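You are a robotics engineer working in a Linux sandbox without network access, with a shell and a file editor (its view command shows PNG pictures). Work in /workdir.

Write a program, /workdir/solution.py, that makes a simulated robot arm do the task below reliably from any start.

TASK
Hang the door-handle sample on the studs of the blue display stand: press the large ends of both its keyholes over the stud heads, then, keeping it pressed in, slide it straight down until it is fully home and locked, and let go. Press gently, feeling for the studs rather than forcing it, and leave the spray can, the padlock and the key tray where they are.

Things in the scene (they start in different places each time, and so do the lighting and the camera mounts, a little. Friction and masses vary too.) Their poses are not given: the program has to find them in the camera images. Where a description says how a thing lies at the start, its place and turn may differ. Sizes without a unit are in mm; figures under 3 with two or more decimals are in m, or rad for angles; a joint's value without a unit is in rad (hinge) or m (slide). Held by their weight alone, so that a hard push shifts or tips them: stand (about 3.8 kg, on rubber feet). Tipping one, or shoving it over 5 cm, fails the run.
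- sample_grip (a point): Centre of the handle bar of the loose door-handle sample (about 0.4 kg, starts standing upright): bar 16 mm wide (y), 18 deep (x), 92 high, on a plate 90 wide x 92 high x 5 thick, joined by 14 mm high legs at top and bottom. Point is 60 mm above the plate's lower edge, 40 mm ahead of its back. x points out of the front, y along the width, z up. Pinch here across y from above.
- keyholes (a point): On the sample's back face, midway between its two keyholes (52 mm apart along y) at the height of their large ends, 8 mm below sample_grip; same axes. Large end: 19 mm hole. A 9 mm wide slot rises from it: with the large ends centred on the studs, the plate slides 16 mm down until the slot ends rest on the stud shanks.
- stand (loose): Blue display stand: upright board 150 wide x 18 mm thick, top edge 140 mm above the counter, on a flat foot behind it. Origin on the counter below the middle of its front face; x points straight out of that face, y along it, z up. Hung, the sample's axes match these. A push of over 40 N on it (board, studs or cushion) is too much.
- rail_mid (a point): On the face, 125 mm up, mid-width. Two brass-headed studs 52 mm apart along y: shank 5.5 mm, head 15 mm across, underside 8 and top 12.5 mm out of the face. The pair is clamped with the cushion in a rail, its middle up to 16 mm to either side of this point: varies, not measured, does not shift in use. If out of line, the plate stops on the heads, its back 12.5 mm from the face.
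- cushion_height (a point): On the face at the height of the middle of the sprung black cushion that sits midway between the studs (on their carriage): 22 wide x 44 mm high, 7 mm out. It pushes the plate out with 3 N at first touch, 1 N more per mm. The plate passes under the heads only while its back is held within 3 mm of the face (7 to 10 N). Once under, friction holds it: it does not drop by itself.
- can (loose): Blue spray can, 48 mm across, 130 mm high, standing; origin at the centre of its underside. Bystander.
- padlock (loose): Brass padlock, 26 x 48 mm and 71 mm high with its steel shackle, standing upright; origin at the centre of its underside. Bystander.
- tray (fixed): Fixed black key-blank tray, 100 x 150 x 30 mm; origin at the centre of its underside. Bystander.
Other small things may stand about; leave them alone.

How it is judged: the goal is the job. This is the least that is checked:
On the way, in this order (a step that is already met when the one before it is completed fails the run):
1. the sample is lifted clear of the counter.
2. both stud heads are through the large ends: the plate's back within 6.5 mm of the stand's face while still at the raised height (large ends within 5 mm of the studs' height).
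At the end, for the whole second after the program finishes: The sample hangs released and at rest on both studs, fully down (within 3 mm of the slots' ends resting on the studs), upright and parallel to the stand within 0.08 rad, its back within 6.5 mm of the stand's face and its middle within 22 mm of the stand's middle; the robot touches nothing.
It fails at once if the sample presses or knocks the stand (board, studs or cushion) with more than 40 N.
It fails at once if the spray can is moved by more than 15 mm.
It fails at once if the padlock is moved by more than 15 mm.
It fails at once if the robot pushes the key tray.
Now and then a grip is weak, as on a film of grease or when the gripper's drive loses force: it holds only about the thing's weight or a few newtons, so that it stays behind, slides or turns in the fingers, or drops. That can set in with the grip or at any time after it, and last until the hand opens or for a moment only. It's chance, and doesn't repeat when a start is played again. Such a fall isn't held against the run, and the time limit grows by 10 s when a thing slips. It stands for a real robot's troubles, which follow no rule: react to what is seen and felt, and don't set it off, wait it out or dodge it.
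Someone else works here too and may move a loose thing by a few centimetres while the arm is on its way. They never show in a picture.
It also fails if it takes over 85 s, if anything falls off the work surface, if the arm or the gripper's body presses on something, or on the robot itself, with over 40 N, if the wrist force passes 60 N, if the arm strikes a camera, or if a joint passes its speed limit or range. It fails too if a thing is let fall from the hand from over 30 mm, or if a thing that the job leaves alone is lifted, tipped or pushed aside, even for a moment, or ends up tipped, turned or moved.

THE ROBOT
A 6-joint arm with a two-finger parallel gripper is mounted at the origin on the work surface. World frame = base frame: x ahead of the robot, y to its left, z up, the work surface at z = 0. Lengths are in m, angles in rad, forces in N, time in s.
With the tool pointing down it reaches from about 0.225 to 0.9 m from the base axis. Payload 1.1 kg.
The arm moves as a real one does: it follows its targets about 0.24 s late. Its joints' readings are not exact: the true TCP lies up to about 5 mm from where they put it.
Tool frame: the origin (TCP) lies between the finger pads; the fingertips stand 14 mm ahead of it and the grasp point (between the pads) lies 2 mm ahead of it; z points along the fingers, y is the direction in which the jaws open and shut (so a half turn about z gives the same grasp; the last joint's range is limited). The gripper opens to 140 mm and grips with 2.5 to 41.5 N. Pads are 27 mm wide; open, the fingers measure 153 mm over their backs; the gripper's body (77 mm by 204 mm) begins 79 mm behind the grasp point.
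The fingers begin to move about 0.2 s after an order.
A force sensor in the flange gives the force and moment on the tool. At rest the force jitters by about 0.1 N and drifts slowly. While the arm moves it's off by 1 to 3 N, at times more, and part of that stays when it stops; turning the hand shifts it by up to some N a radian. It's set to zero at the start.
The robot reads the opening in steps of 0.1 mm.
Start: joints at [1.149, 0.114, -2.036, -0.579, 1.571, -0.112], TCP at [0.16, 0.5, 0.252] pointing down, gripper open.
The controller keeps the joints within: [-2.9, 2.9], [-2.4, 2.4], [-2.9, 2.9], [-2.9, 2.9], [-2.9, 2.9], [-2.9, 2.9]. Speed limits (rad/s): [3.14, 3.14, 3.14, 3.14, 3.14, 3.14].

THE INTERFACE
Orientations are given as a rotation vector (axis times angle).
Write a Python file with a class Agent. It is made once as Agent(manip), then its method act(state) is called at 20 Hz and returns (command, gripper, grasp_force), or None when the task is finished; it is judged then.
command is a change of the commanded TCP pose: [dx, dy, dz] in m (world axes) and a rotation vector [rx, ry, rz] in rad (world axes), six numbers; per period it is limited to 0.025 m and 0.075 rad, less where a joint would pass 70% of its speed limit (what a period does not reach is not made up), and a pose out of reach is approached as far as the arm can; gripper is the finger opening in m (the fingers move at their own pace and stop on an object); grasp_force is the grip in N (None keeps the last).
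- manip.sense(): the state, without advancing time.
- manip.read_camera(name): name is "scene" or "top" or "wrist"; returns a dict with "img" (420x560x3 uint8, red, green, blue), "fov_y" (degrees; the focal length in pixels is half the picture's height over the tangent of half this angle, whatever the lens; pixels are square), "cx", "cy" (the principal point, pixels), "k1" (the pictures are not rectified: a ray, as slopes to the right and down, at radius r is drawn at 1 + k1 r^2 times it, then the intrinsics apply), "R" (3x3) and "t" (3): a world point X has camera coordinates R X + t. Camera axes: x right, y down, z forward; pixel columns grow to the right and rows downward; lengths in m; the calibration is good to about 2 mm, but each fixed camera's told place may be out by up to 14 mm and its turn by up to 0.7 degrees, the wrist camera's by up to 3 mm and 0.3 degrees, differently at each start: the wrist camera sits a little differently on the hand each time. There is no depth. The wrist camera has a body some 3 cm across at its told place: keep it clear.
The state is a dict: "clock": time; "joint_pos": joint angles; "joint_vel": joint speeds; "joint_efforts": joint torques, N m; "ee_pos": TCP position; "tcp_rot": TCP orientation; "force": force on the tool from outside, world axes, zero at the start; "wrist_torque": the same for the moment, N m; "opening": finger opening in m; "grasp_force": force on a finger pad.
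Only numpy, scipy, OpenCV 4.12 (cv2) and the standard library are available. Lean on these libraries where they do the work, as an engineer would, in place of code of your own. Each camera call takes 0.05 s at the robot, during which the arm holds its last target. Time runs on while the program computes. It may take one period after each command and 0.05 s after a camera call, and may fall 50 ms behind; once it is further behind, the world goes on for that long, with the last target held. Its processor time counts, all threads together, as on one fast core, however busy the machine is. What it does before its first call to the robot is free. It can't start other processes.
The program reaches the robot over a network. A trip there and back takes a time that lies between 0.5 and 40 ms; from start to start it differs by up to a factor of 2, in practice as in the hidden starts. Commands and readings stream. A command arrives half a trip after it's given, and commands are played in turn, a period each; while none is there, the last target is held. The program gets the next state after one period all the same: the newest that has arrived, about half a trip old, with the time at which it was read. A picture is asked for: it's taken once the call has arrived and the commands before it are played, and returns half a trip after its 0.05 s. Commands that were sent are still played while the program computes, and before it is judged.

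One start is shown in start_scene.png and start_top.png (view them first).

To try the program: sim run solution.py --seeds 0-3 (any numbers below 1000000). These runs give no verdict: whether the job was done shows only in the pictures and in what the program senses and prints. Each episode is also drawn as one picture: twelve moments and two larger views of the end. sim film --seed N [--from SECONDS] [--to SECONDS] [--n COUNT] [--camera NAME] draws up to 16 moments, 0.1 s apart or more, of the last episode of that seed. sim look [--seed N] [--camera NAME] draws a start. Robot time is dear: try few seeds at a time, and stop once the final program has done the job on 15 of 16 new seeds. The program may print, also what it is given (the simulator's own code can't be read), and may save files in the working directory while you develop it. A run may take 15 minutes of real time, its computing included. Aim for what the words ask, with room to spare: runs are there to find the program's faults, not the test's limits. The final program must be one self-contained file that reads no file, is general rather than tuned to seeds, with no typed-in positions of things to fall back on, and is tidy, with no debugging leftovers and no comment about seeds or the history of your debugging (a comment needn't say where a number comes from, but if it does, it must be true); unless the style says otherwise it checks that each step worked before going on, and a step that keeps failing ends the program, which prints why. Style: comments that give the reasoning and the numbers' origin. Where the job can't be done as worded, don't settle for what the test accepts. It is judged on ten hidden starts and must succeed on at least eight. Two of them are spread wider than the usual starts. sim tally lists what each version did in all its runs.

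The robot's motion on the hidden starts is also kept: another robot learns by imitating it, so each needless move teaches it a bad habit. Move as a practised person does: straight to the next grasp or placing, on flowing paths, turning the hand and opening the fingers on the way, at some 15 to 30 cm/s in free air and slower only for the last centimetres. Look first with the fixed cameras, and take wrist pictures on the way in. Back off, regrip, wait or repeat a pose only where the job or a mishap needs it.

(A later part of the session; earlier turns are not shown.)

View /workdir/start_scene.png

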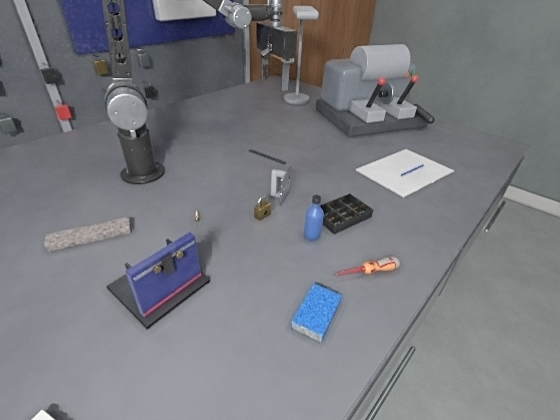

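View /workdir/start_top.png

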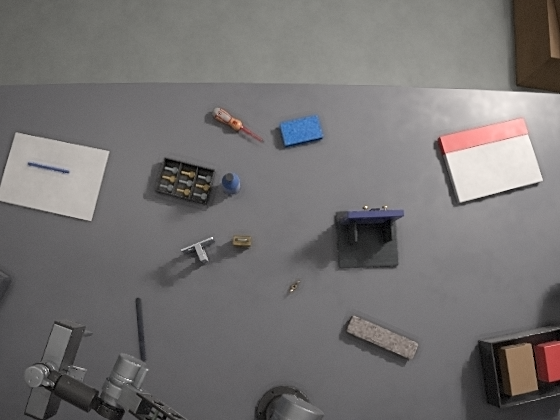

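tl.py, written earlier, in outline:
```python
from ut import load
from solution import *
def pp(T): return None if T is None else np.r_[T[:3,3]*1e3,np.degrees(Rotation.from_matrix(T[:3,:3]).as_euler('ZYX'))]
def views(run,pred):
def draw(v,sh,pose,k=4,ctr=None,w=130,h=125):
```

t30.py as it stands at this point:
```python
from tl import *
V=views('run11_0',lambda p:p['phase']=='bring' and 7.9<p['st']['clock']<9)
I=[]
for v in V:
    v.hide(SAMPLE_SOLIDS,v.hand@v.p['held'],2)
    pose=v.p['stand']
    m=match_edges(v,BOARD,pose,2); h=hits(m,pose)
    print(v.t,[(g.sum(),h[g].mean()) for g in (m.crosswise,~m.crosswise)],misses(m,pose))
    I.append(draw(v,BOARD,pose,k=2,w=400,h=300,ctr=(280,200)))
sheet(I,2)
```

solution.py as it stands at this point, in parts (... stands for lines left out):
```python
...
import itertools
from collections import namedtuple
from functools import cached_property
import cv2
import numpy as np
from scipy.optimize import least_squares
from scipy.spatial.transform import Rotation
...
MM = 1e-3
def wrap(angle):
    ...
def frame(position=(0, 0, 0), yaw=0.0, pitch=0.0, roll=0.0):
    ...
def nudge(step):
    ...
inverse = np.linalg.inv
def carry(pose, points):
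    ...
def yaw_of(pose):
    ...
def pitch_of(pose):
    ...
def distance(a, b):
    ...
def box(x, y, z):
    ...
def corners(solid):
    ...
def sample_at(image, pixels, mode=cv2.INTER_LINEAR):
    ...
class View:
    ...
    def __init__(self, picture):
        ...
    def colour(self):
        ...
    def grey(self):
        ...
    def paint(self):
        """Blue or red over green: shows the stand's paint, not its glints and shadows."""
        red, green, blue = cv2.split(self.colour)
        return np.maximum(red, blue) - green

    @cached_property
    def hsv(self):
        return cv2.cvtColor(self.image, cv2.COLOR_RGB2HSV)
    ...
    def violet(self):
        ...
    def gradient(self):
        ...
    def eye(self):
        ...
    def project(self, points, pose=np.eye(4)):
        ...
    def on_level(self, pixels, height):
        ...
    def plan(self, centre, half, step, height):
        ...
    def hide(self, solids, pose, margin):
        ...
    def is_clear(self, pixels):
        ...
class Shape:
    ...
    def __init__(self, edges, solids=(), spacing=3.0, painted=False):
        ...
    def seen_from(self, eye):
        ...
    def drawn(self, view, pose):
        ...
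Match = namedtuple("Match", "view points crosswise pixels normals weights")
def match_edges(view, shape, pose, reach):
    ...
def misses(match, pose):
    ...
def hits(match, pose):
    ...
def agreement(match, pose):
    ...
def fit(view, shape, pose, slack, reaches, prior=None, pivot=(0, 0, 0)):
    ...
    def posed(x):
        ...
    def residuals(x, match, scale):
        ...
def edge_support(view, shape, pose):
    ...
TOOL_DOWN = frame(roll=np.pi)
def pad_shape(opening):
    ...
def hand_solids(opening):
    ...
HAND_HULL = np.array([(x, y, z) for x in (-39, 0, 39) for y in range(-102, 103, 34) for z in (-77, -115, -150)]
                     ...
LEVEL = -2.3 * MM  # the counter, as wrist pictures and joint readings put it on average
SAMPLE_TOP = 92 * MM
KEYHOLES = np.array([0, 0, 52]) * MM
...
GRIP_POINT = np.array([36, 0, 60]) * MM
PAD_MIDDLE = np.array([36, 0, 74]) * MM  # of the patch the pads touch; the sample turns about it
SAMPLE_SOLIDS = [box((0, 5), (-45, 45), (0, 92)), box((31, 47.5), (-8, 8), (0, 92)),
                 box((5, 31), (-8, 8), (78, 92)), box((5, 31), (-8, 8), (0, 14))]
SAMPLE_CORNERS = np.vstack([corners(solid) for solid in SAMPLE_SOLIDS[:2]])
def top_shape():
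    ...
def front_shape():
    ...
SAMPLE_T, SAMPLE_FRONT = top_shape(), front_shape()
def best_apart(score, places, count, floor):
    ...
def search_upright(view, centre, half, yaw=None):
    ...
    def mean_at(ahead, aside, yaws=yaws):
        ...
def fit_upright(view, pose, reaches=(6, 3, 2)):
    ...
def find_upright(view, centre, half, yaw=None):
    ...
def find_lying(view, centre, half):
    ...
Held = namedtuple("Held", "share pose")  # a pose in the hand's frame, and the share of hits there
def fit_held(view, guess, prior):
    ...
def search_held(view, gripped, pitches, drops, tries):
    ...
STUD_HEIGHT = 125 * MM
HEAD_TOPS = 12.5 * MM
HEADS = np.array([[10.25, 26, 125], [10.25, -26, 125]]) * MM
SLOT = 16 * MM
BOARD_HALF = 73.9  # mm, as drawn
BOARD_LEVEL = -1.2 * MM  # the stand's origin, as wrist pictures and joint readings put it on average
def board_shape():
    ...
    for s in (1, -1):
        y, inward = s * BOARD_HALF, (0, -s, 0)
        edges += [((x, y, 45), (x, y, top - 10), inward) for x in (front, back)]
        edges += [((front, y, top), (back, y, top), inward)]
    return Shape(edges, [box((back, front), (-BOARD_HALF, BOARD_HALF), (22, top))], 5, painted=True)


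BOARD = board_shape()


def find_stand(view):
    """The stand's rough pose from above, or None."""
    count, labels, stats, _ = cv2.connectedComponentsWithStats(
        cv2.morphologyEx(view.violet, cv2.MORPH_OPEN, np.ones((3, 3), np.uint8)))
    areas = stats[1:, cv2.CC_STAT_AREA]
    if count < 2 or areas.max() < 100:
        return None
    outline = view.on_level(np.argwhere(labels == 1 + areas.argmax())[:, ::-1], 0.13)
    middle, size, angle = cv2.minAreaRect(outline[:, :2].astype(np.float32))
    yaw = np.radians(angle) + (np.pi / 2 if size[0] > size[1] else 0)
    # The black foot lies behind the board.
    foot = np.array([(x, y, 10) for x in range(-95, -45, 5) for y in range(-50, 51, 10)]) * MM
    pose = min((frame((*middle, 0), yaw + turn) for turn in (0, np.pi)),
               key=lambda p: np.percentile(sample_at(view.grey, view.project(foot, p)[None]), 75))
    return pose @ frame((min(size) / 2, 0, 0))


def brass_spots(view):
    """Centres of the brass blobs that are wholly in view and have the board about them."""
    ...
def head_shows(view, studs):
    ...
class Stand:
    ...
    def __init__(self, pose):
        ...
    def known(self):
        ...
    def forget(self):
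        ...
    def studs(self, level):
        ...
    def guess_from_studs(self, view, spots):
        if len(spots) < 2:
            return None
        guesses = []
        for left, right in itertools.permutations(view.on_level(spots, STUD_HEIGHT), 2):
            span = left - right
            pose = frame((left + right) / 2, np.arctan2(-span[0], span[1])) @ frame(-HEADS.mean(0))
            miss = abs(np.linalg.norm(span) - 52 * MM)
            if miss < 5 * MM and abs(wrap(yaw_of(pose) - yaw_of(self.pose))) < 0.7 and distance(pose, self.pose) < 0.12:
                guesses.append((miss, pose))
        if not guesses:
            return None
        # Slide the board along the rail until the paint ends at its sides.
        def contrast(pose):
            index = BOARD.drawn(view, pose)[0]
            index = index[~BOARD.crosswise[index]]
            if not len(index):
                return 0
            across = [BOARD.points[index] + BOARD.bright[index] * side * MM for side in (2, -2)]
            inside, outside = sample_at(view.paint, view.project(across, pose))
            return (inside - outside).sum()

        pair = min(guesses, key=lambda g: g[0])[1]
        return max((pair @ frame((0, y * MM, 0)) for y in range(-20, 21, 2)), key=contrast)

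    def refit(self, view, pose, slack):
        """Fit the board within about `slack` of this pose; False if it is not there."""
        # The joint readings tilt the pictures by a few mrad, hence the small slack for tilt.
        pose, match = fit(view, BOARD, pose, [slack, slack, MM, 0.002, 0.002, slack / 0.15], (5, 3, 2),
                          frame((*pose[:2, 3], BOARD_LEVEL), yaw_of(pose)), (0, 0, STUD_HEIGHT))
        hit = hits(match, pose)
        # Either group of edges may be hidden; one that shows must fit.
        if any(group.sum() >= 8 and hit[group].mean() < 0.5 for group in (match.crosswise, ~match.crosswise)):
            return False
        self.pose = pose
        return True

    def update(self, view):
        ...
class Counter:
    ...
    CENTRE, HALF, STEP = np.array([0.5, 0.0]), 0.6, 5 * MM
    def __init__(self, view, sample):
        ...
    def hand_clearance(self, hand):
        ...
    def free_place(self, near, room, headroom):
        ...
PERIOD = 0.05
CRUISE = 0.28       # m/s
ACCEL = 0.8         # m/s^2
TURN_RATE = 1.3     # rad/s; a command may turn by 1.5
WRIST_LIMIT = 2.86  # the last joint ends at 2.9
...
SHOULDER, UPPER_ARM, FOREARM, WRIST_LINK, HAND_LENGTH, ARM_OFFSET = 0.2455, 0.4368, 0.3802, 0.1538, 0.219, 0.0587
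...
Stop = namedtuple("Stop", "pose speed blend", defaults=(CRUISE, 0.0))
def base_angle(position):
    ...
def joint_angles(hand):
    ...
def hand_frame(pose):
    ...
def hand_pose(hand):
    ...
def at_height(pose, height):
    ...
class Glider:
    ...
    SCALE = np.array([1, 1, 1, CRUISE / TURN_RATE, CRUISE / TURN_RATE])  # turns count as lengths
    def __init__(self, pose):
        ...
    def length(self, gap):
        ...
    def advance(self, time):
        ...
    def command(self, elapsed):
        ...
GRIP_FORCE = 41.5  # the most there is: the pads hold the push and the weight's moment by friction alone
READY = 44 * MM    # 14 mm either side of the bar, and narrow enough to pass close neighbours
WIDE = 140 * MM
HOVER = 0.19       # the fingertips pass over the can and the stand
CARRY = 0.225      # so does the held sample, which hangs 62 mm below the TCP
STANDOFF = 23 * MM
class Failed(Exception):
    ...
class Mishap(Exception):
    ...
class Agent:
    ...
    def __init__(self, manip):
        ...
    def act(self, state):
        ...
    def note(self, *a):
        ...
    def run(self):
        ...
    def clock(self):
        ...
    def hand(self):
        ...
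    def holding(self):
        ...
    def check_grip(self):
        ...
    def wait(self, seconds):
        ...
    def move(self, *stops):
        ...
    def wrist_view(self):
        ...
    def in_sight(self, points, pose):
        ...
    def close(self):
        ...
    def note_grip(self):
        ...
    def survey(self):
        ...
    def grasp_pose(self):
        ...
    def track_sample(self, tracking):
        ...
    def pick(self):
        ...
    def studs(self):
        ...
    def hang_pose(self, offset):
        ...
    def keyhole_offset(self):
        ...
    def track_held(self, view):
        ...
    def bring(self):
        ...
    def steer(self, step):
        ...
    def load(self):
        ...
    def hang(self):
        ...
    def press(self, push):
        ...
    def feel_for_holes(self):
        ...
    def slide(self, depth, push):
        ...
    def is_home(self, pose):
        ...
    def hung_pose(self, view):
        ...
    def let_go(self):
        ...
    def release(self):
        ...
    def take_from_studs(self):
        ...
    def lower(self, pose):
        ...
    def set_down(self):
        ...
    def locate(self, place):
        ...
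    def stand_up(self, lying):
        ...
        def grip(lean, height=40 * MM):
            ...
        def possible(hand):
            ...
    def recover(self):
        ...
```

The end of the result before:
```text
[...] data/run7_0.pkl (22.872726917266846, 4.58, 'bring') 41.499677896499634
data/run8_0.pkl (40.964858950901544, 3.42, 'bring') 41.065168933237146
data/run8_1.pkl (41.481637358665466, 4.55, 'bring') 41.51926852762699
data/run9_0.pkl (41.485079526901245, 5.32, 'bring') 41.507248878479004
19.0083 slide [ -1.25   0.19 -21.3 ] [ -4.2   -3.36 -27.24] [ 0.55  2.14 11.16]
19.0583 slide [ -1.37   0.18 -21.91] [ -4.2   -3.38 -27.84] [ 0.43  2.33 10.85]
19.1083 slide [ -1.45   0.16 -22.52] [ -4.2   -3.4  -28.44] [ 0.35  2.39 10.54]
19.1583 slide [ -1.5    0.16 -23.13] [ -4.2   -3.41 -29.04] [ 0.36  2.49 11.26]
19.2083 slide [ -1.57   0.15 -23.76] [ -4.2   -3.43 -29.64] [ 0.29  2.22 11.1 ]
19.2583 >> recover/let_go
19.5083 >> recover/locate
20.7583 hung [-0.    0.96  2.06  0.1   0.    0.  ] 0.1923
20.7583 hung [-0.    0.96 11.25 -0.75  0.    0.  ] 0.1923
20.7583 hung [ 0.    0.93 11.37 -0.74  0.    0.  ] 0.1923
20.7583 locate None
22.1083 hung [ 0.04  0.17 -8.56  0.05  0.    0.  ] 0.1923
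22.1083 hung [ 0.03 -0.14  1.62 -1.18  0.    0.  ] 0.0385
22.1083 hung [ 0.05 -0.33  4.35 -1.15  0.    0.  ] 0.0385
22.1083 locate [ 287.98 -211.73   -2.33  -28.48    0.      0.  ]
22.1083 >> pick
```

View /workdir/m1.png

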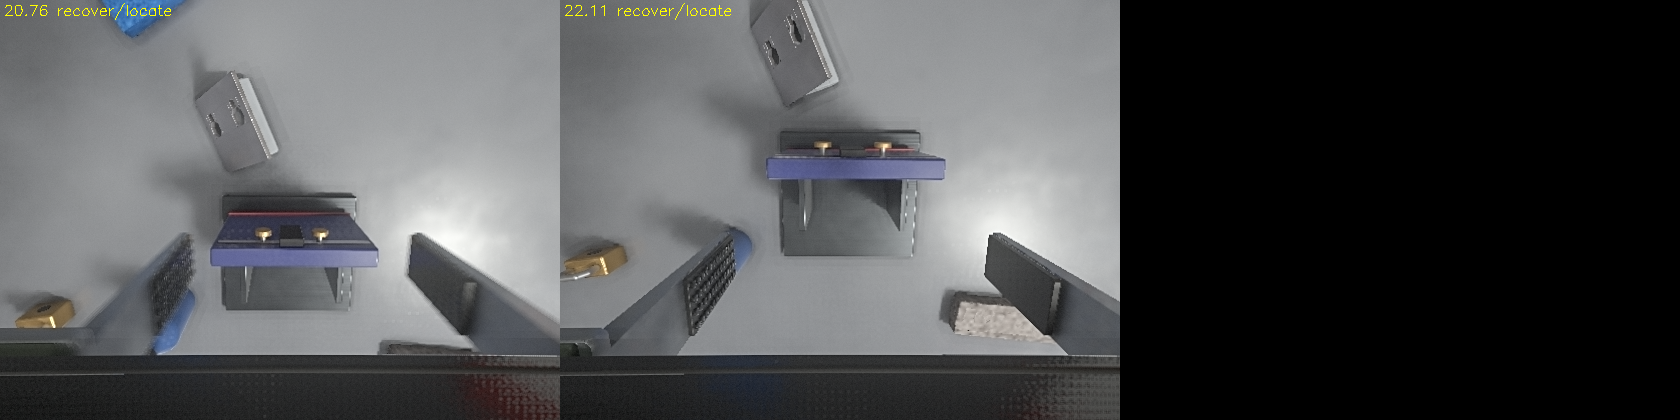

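```bash
cd /workdir && python3 - <<'E'
import pickle,numpy as np
np.set_printoptions(precision=2,suppress=True,linewidth=200)
L=pickle.load(open('data/run7_0.pkl','rb'))['log']
for l in L:
    if 4.3<l['clock']<5.6: print(round(l['clock'],2),l['phase'],np.array(l['ee_pos'])*1e3,np.array(l['force']),round(l['opening']*1e3,1),round(l['grasp_force'],1))
E
cat > t30.py <<'E'
from tl import *
V=views('run15_0',lambda p:p['phase']=='bring' and 11.3<p['st']['clock']<13)
I=[]
for v in V:
    v.hide(SAMPLE_SOLIDS,v.hand@v.p['held'],2)
    pose=v.p['stand']
    pose, m = fit(v, BOARD, pose, [.003,.003, MM, 0.002, 0.002, .02], (5, 3, 2),frame((*pose[:2, 3], BOARD_LEVEL), yaw_of(pose)), (0, 0, STUD_HEIGHT))
    h=hits(m,pose)
    print(v.t,pp(pose),[(g.sum(),h[g].mean()) for g in (m.crosswise,~m.crosswise)],misses(m,pose))
    I.append(draw(v,BOARD,pose,k=2,w=400,h=300,ctr=(280,200)))
sheet(I,2)
E
python3 t30.py
```

View /workdir/m1.png

```text
4.33 bring [662.49 163.72  60.65] [-1.1  -2.89  2.27] 15.8 41.5
4.38 bring [662.52 163.72  60.65] [-1.24 -2.88  2.69] 15.8 41.5
4.43 bring [662.52 163.75  60.64] [-0.52 -2.05  1.92] 15.8 28.1
4.48 bring [662.39 163.7   60.66] [ 0.9  -2.37 -1.1 ] 15.9 23.4
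4.53 bring [661.49 163.54  61.11] [-0.14 -2.4  -1.91] 15.9 22.9
4.58 bring [660.48 163.4   63.16] [-0.67 -1.95 -3.38] 15.9 22.9
4.63 bring [659.6  163.27  67.22] [-0.46 -1.44 -4.86] 15.8 41.5
4.68 bring [659.08 163.18  73.55] [ 0.32 -2.39 -5.47] 15.8 41.5
4.73 bring [659.26 163.2   82.38] [-0.28 -2.42 -4.  ] 15.8 41.5
4.78 bring [659.7  163.27  93.06] [-0.1  -1.75 -4.53] 15.8 41.5
4.83 bring [660.16 163.35 105.04] [-0.63 -2.22 -3.99] 15.8 41.5
4.88 bring [660.56 163.41 117.87] [-0.34 -2.77 -4.23] 15.8 41.5
4.93 bring [660.88 163.46 131.2 ] [-1.36 -3.27 -4.01] 15.8 41.5
4.98 bring [661.11 163.5  144.8 ] [ 0.4  -1.76 -2.81] 15.8 41.5
5.03 bring [661.2  163.51 158.48] [ 0.14 -2.26 -3.56] 15.8 41.5
5.08 bring [660.97 163.48 171.97] [ 0.04 -1.04 -3.01] 15.8 41.5
5.13 bring [660.26 162.78 184.88] [-0.25 -2.38 -3.55] 15.8 41.5
5.18 bring [659.02 160.94 196.91] [ 0.95 -2.67 -3.71] 15.8 41.5
5.23 bring [657.16 157.89 207.84] [ 0.47 -1.73 -3.18] 15.8 41.5
5.28 bring [654.75 153.66 217.56] [-0.67 -2.34 -4.13] 15.8 41.5
5.33 bring [652.18 148.36 226.45] [-0.25 -2.1  -3.15] 15.8 41.5
5.38 bring [648.88 141.93 233.72] [ 0.95 -2.04 -3.28] 15.8 41.5
5.43 bring [644.74 134.46 239.11] [ 0.38 -1.59 -2.56] 15.8 41.5
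5.48 bring [640.01 126.04 242.69] [ 0.06 -1.98 -3.32] 15.8 41.5
5.53 bring [634.51 116.81 244.31] [-0.53 -1.63 -1.31] 15.8 41.5
5.58 bring [628.85 107.1  244.21] [ 0.01 -2.1  -3.7 ] 15.8 41.5
Traceback (most recent call last):
  File "/workdir/t30.py", line 1, in <module>
    from tl import *
  File "/workdir/tl.py", line 1, in <module>
    from ut import load
  File "/workdir/ut.py", line 2, in <module>
    from scipy.spatial.transform import Rotation as Rot
  File "scipy/spatial/_ckdtree.pyx", line 11, in init scipy.spatial._ckdtree
  File "/workdir/nt.py", line 2, in <module>
    d=pickle.load(open(f'data/{sys.argv[1]}.pkl','rb')); a,b=map(float,sys.argv[2:4])
                               ~~~~~~~~^^^
IndexError: list index out of range
```

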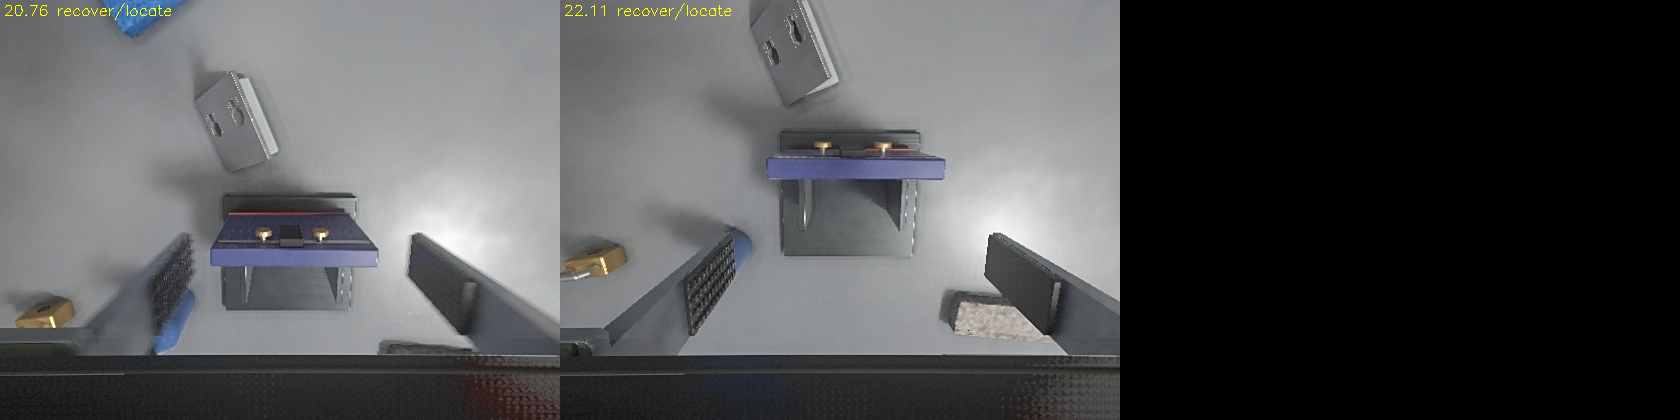

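```bash
cd /workdir && mv nt.py notes.py && rm -rf __pycache__ && python3 t30.py
```

View /workdir/m1.png

```text
11.4417 [ 499.05 -111.36   -0.99  -18.18   -0.02   -0.  ] [(np.int64(36), np.float64(1.0)), (np.int64(20), np.float64(0.7))] [-0.24 -0.57 -0.62 -0.53 -0.27 -0.6  -0.24 -0.23 -0.04  0.01  0.04  0.15 -0.02 -0.16 -0.27 -0.17  0.51  0.35  0.15  0.02  0.1   0.01  0.05 -0.02  0.11  0.17  0.17  0.24  0.35  0.4   0.45  0.35  0.59
  0.3  -0.14 -0.25 -0.38 -0.11  0.06  0.13  0.05  0.11  0.12  0.05 -0.55  0.39 -0.1  -0.57 -0.15  1.47  2.47  1.33  0.52  2.12  1.39  1.39]
11.9083 [ 499.12 -111.02   -1.11  -18.24    0.      0.  ] [(np.int64(6), np.float64(1.0)), (np.int64(40), np.float64(0.45))] [ 0.02  0.03 -0.02  0.05 -0.02 -0.03  0.55  0.1   0.43  0.37 -0.04 -0.14 -0.1  -0.48 -0.41  1.5  -0.63  1.44  1.44  1.43  1.43  1.43  1.43 -0.16  0.26  0.5   0.41  0.49  1.44  1.44  1.44  1.44  1.63
  1.44  1.44  1.44  1.44  1.44  1.43  1.43  1.43  1.43  1.43 -0.51 -0.47 -0.08]
12.375 [ 499.61 -109.1    -1.08  -18.14    0.      0.  ] [(np.int64(9), np.float64(1.0)), (np.int64(32), np.float64(0.875))] [-0.13 -0.11 -0.18 -0.02 -0.08 -0.05 -0.23 -0.21 -0.11  0.26  0.9   0.61  0.94  0.71  0.6   0.33  0.67  0.86  1.13  0.64  1.01  0.72  2.16  1.36  1.12 -0.24 -0.71 -0.16  0.41 -0.18 -0.35  1.6   0.13
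 -0.    0.03 -0.1   0.04 -0.33 -0.37 -1.02  2.62]
12.7917 [ 499.65 -107.99   -1.    -18.03    0.     -0.  ] [(np.int64(8), np.float64(1.0)), (np.int64(39), np.float64(0.5897435897435898))] [-0.24 -0.06 -0.09 -0.01 -0.05 -0.13 -0.01  0.03  0.03  0.1   0.09  0.04  0.04 -0.01 -0.44 -0.11 -0.08 -0.07  0.43  0.49 -0.03  1.46  1.46  1.5   1.46  0.45  0.49  0.51 -0.67 -0.68 -0.34 -0.72 -0.58
 -1.12  1.35  1.34 -1.2  -1.28  1.34 -2.12 -1.55  1.33  2.13  2.14  1.32  1.38  2.37]
```

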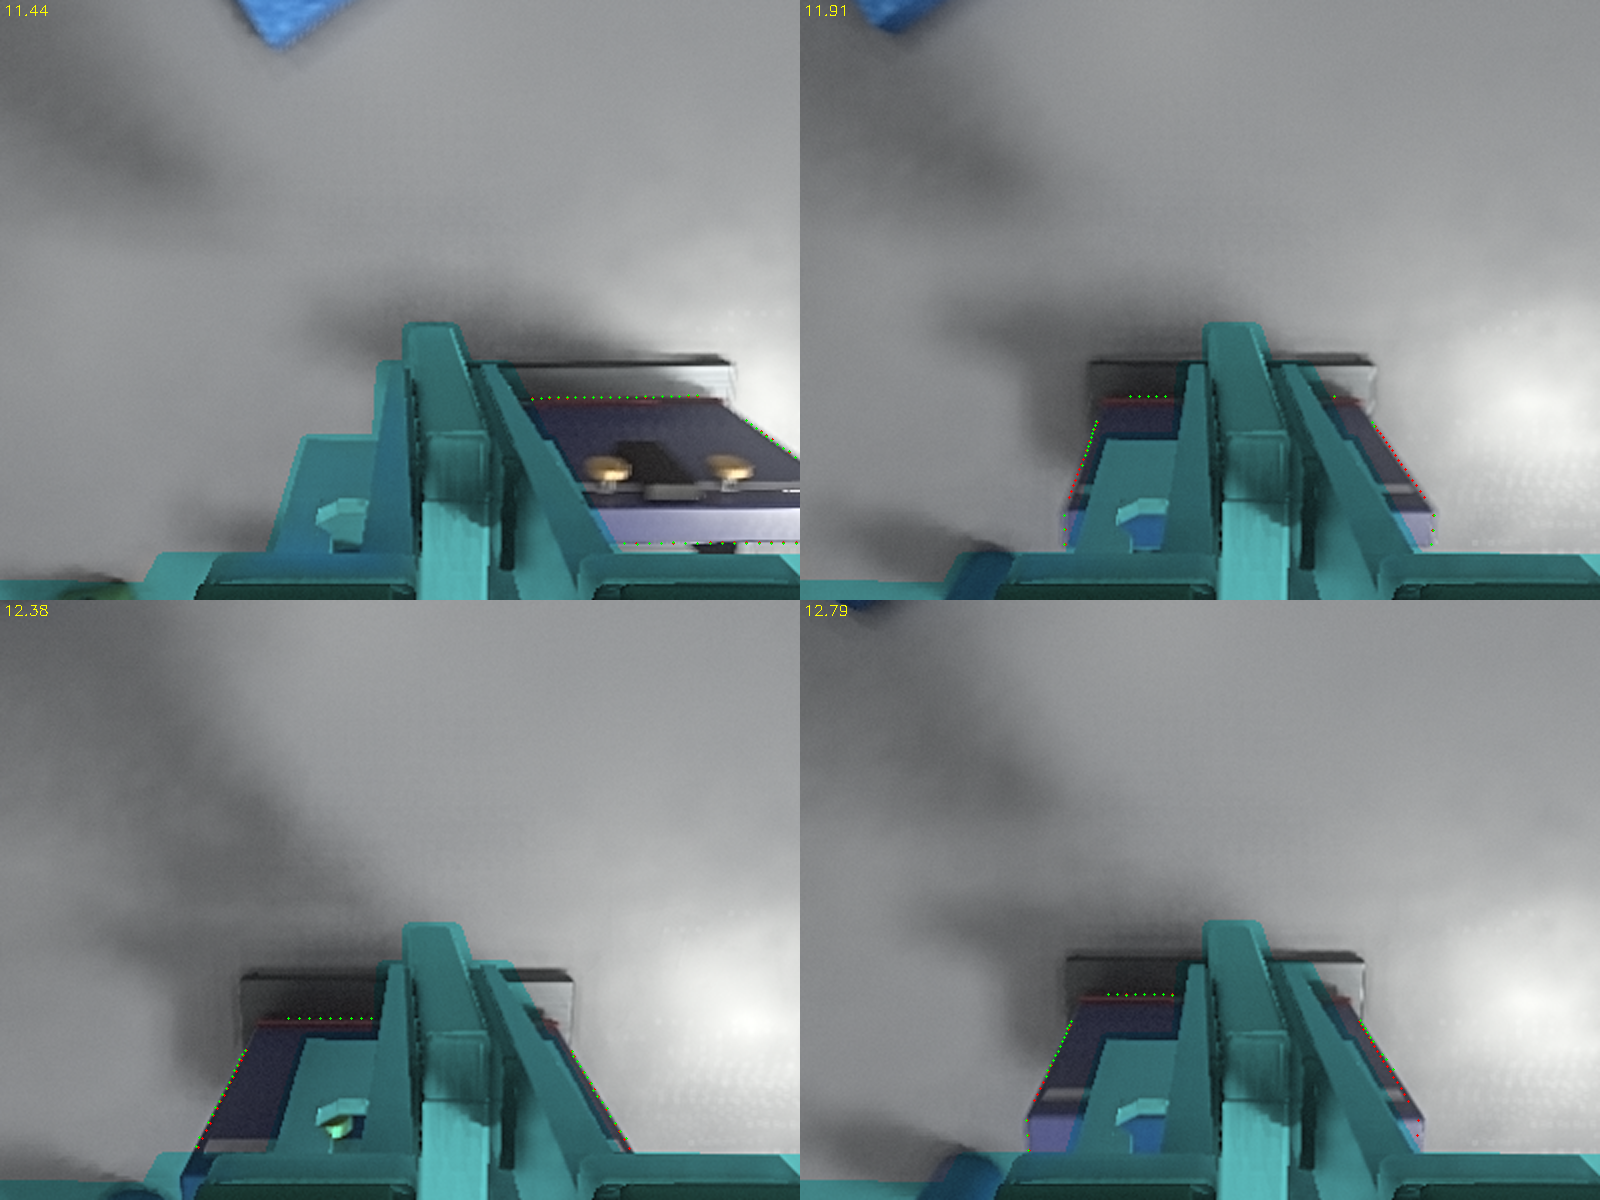

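```bash
cd /workdir && python3 - <<'E'
s=open('solution.py').read()
def rep(a,b,n=1):
    global s
    assert s.count(a)==n,(a,s.count(a)); s=s.replace(a,b)
rep('''        """Blue or red over green: shows the stand's paint, not its glints and shadows."""
        red, green, blue = cv2.split(self.colour)
        return np.maximum(red, blue) - green
''','''        """Blue or red over green: shows the stand's paint, not its glints and shadows.

        Doubled, so that the board's outline counts as an edge in deep shade too.
        """
        red, green, blue = cv2.split(self.colour)
        return 2 * (np.maximum(red, blue) - green)
''')
rep('''BOARD = board_shape()

''','''BOARD = board_shape()


def paint_steps(view, pose):
    """How much more paint there is just inside the outline than just outside: at the sides, and crosswise."""
    index, pixels, along = BOARD.drawn(view, pose)
    if not len(index):
        return np.zeros(0), np.zeros(0)
    normals = along[:, ::-1] * [1, -1]
    inward = view.project(BOARD.points[index] + MM * BOARD.bright[index], pose) - pixels
    normals *= np.sign((inward * normals).sum(1, keepdims=True))
    inside, outside = sample_at(view.paint, np.array([pixels + 2.5 * normals, pixels - 2.5 * normals]))
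    crosswise = BOARD.crosswise[index]
    return (inside - outside)[~crosswise], (inside - outside)[crosswise]

''')
a=s.index('        # Slide the board along the rail'); b=s.index('    def refit(self')
s=s[:a]+'''        # Slide the board along the rail until the paint ends at its sides.
        pair = min(guesses, key=lambda g: g[0])[1]
        return max((pair @ frame((0, y * MM, 0)) for y in range(-20, 21, 2)),
                   key=lambda pose: paint_steps(view, pose)[0].sum())

'''+s[b:]
rep('''        pose, match = fit(view, BOARD, pose, [slack, slack, MM, 0.002, 0.002, slack / 0.15], (5, 3, 2),
                          frame((*pose[:2, 3], BOARD_LEVEL), yaw_of(pose)), (0, 0, STUD_HEIGHT))
        hit = hits(match, pose)
        # Either group of edges may be hidden; one that shows must fit.
        if any(group.sum() >= 8 and hit[group].mean() < 0.5 for group in (match.crosswise, ~match.crosswise)):
''','''        pose, _ = fit(view, BOARD, pose, [slack, slack, MM, 0.002, 0.002, slack / 0.15], (5, 3, 2),
                      frame((*pose[:2, 3], BOARD_LEVEL), yaw_of(pose)), (0, 0, STUD_HEIGHT))
        # Either group of edges may be hidden; at one that shows, the paint must end.
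        if any(len(steps) >= 8 and steps.mean() < 6 for steps in paint_steps(view, pose)):
''')
open('solution.py','w').write(s)
E
cat > t34.py <<'E'
from tl import *
rng=np.random.default_rng(0)
for run in 'run9_0 run10_0 run11_0 run12_0 run13_0 run14_0 run15_0 run6_1 run8_1 run2_1'.split():
    V=views(run,lambda p:p['phase'].startswith(('bring','hang')) and p['held'] is not None)
    ref=V[-1].p['stand']; T=[];F=[]; S=Stand(V[0].p['stand']); K='';R=[]
    for v in V:
        if np.linalg.norm(v.hand[:2,3]-ref[:2,3])>0.2 or v.hand[2,3]<.11 or abs(wrap(yaw_of(v.hand@TOOL_DOWN)-yaw_of(ref)))>.5: continue
        v.hide(SAMPLE_SOLIDS,v.hand@v.p['held'],2)
        S.update(v); K+='TF'[not S.known]
        if not S.known: continue
        R.append(S.rail/MM)
        T.append(min([s.mean() for s in paint_steps(v,S.pose) if len(s)>=8],default=99))
        for k in range(4):
            a=rng.uniform(0,6.3); q=Stand(S.pose); F.append(q.refit(v,S.pose@frame((.025*np.cos(a),.025*np.sin(a),0)),.003))
    print(run,K,np.round(sorted(T)[:4]),'falsely kept',sum(F),len(F),np.array(R))
E
python3 t34.py
```

```text
run9_0 FTTTTTTT [19. 22. 24. 24.] falsely kept 4 28 [5.04 5.82 6.17 6.17 6.17 6.17 6.17]
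run10_0 FTTTTTTT [27. 32. 41. 41.] falsely kept 2 28 [-0.05  0.15  0.15  0.15  0.15  0.15  0.15]
run11_0 TTTTTTTTTTTTTTTTT [22. 25. 28. 29.] falsely kept 5 68 [-11.56 -11.43 -11.56 -11.56 -11.56 -11.56 -11.56 -11.56 -11.67 -11.84 -11.67 -11.67 -11.74 -11.74 -11.74 -11.74 -11.74]
run12_0 FTTTTTTT [32. 34. 35. 37.] falsely kept 3 28 [-4.96 -4.45 -4.45 -4.45 -4.45 -4.45 -4.45]
run13_0 FFTTTTTTTT [17. 21. 22. 22.] falsely kept 0 32 [-13.78 -13.53 -13.53 -13.56 -13.56 -13.56 -13.56 -13.56]
run14_0 FTTTTTTTTTTTTTT [19. 20. 20. 21.] falsely kept 8 56 [3.83 3.87 3.87 4.01 4.01 4.01 4.01 4.01 3.96 3.96 3.96 3.96 3.96 3.96]
run15_0 FTTTTTTTTTTTTTTTTTTT [16. 16. 17. 17.] falsely kept 7 76 [2.98 2.82 2.81 2.69 2.69 2.69 2.69 2.69 2.56 2.49 2.45 2.24 2.03 1.94 1.86 1.86 1.86 1.86 1.86]
run6_1 TTTTTTTTTTTT [36. 50. 50. 51.] falsely kept 8 48 [14.84 14.86 14.86 14.86 14.86 14.86 15.42 15.4  15.36 15.36 15.36 15.36]
run8_1 TTTTTTT [22. 24. 24. 25.] falsely kept 1 28 [10.99 11.04 11.19 11.26 11.26 11.26 11.26]
run2_1 TTTTTTTTTTTTTTTT [26. 27. 31. 38.] falsely kept 13 64 [2.95 3.02 3.13 3.13 3.13 3.13 3.13 3.13 3.13 3.01 3.04 3.04 2.95 2.95 2.95 2.95]
```

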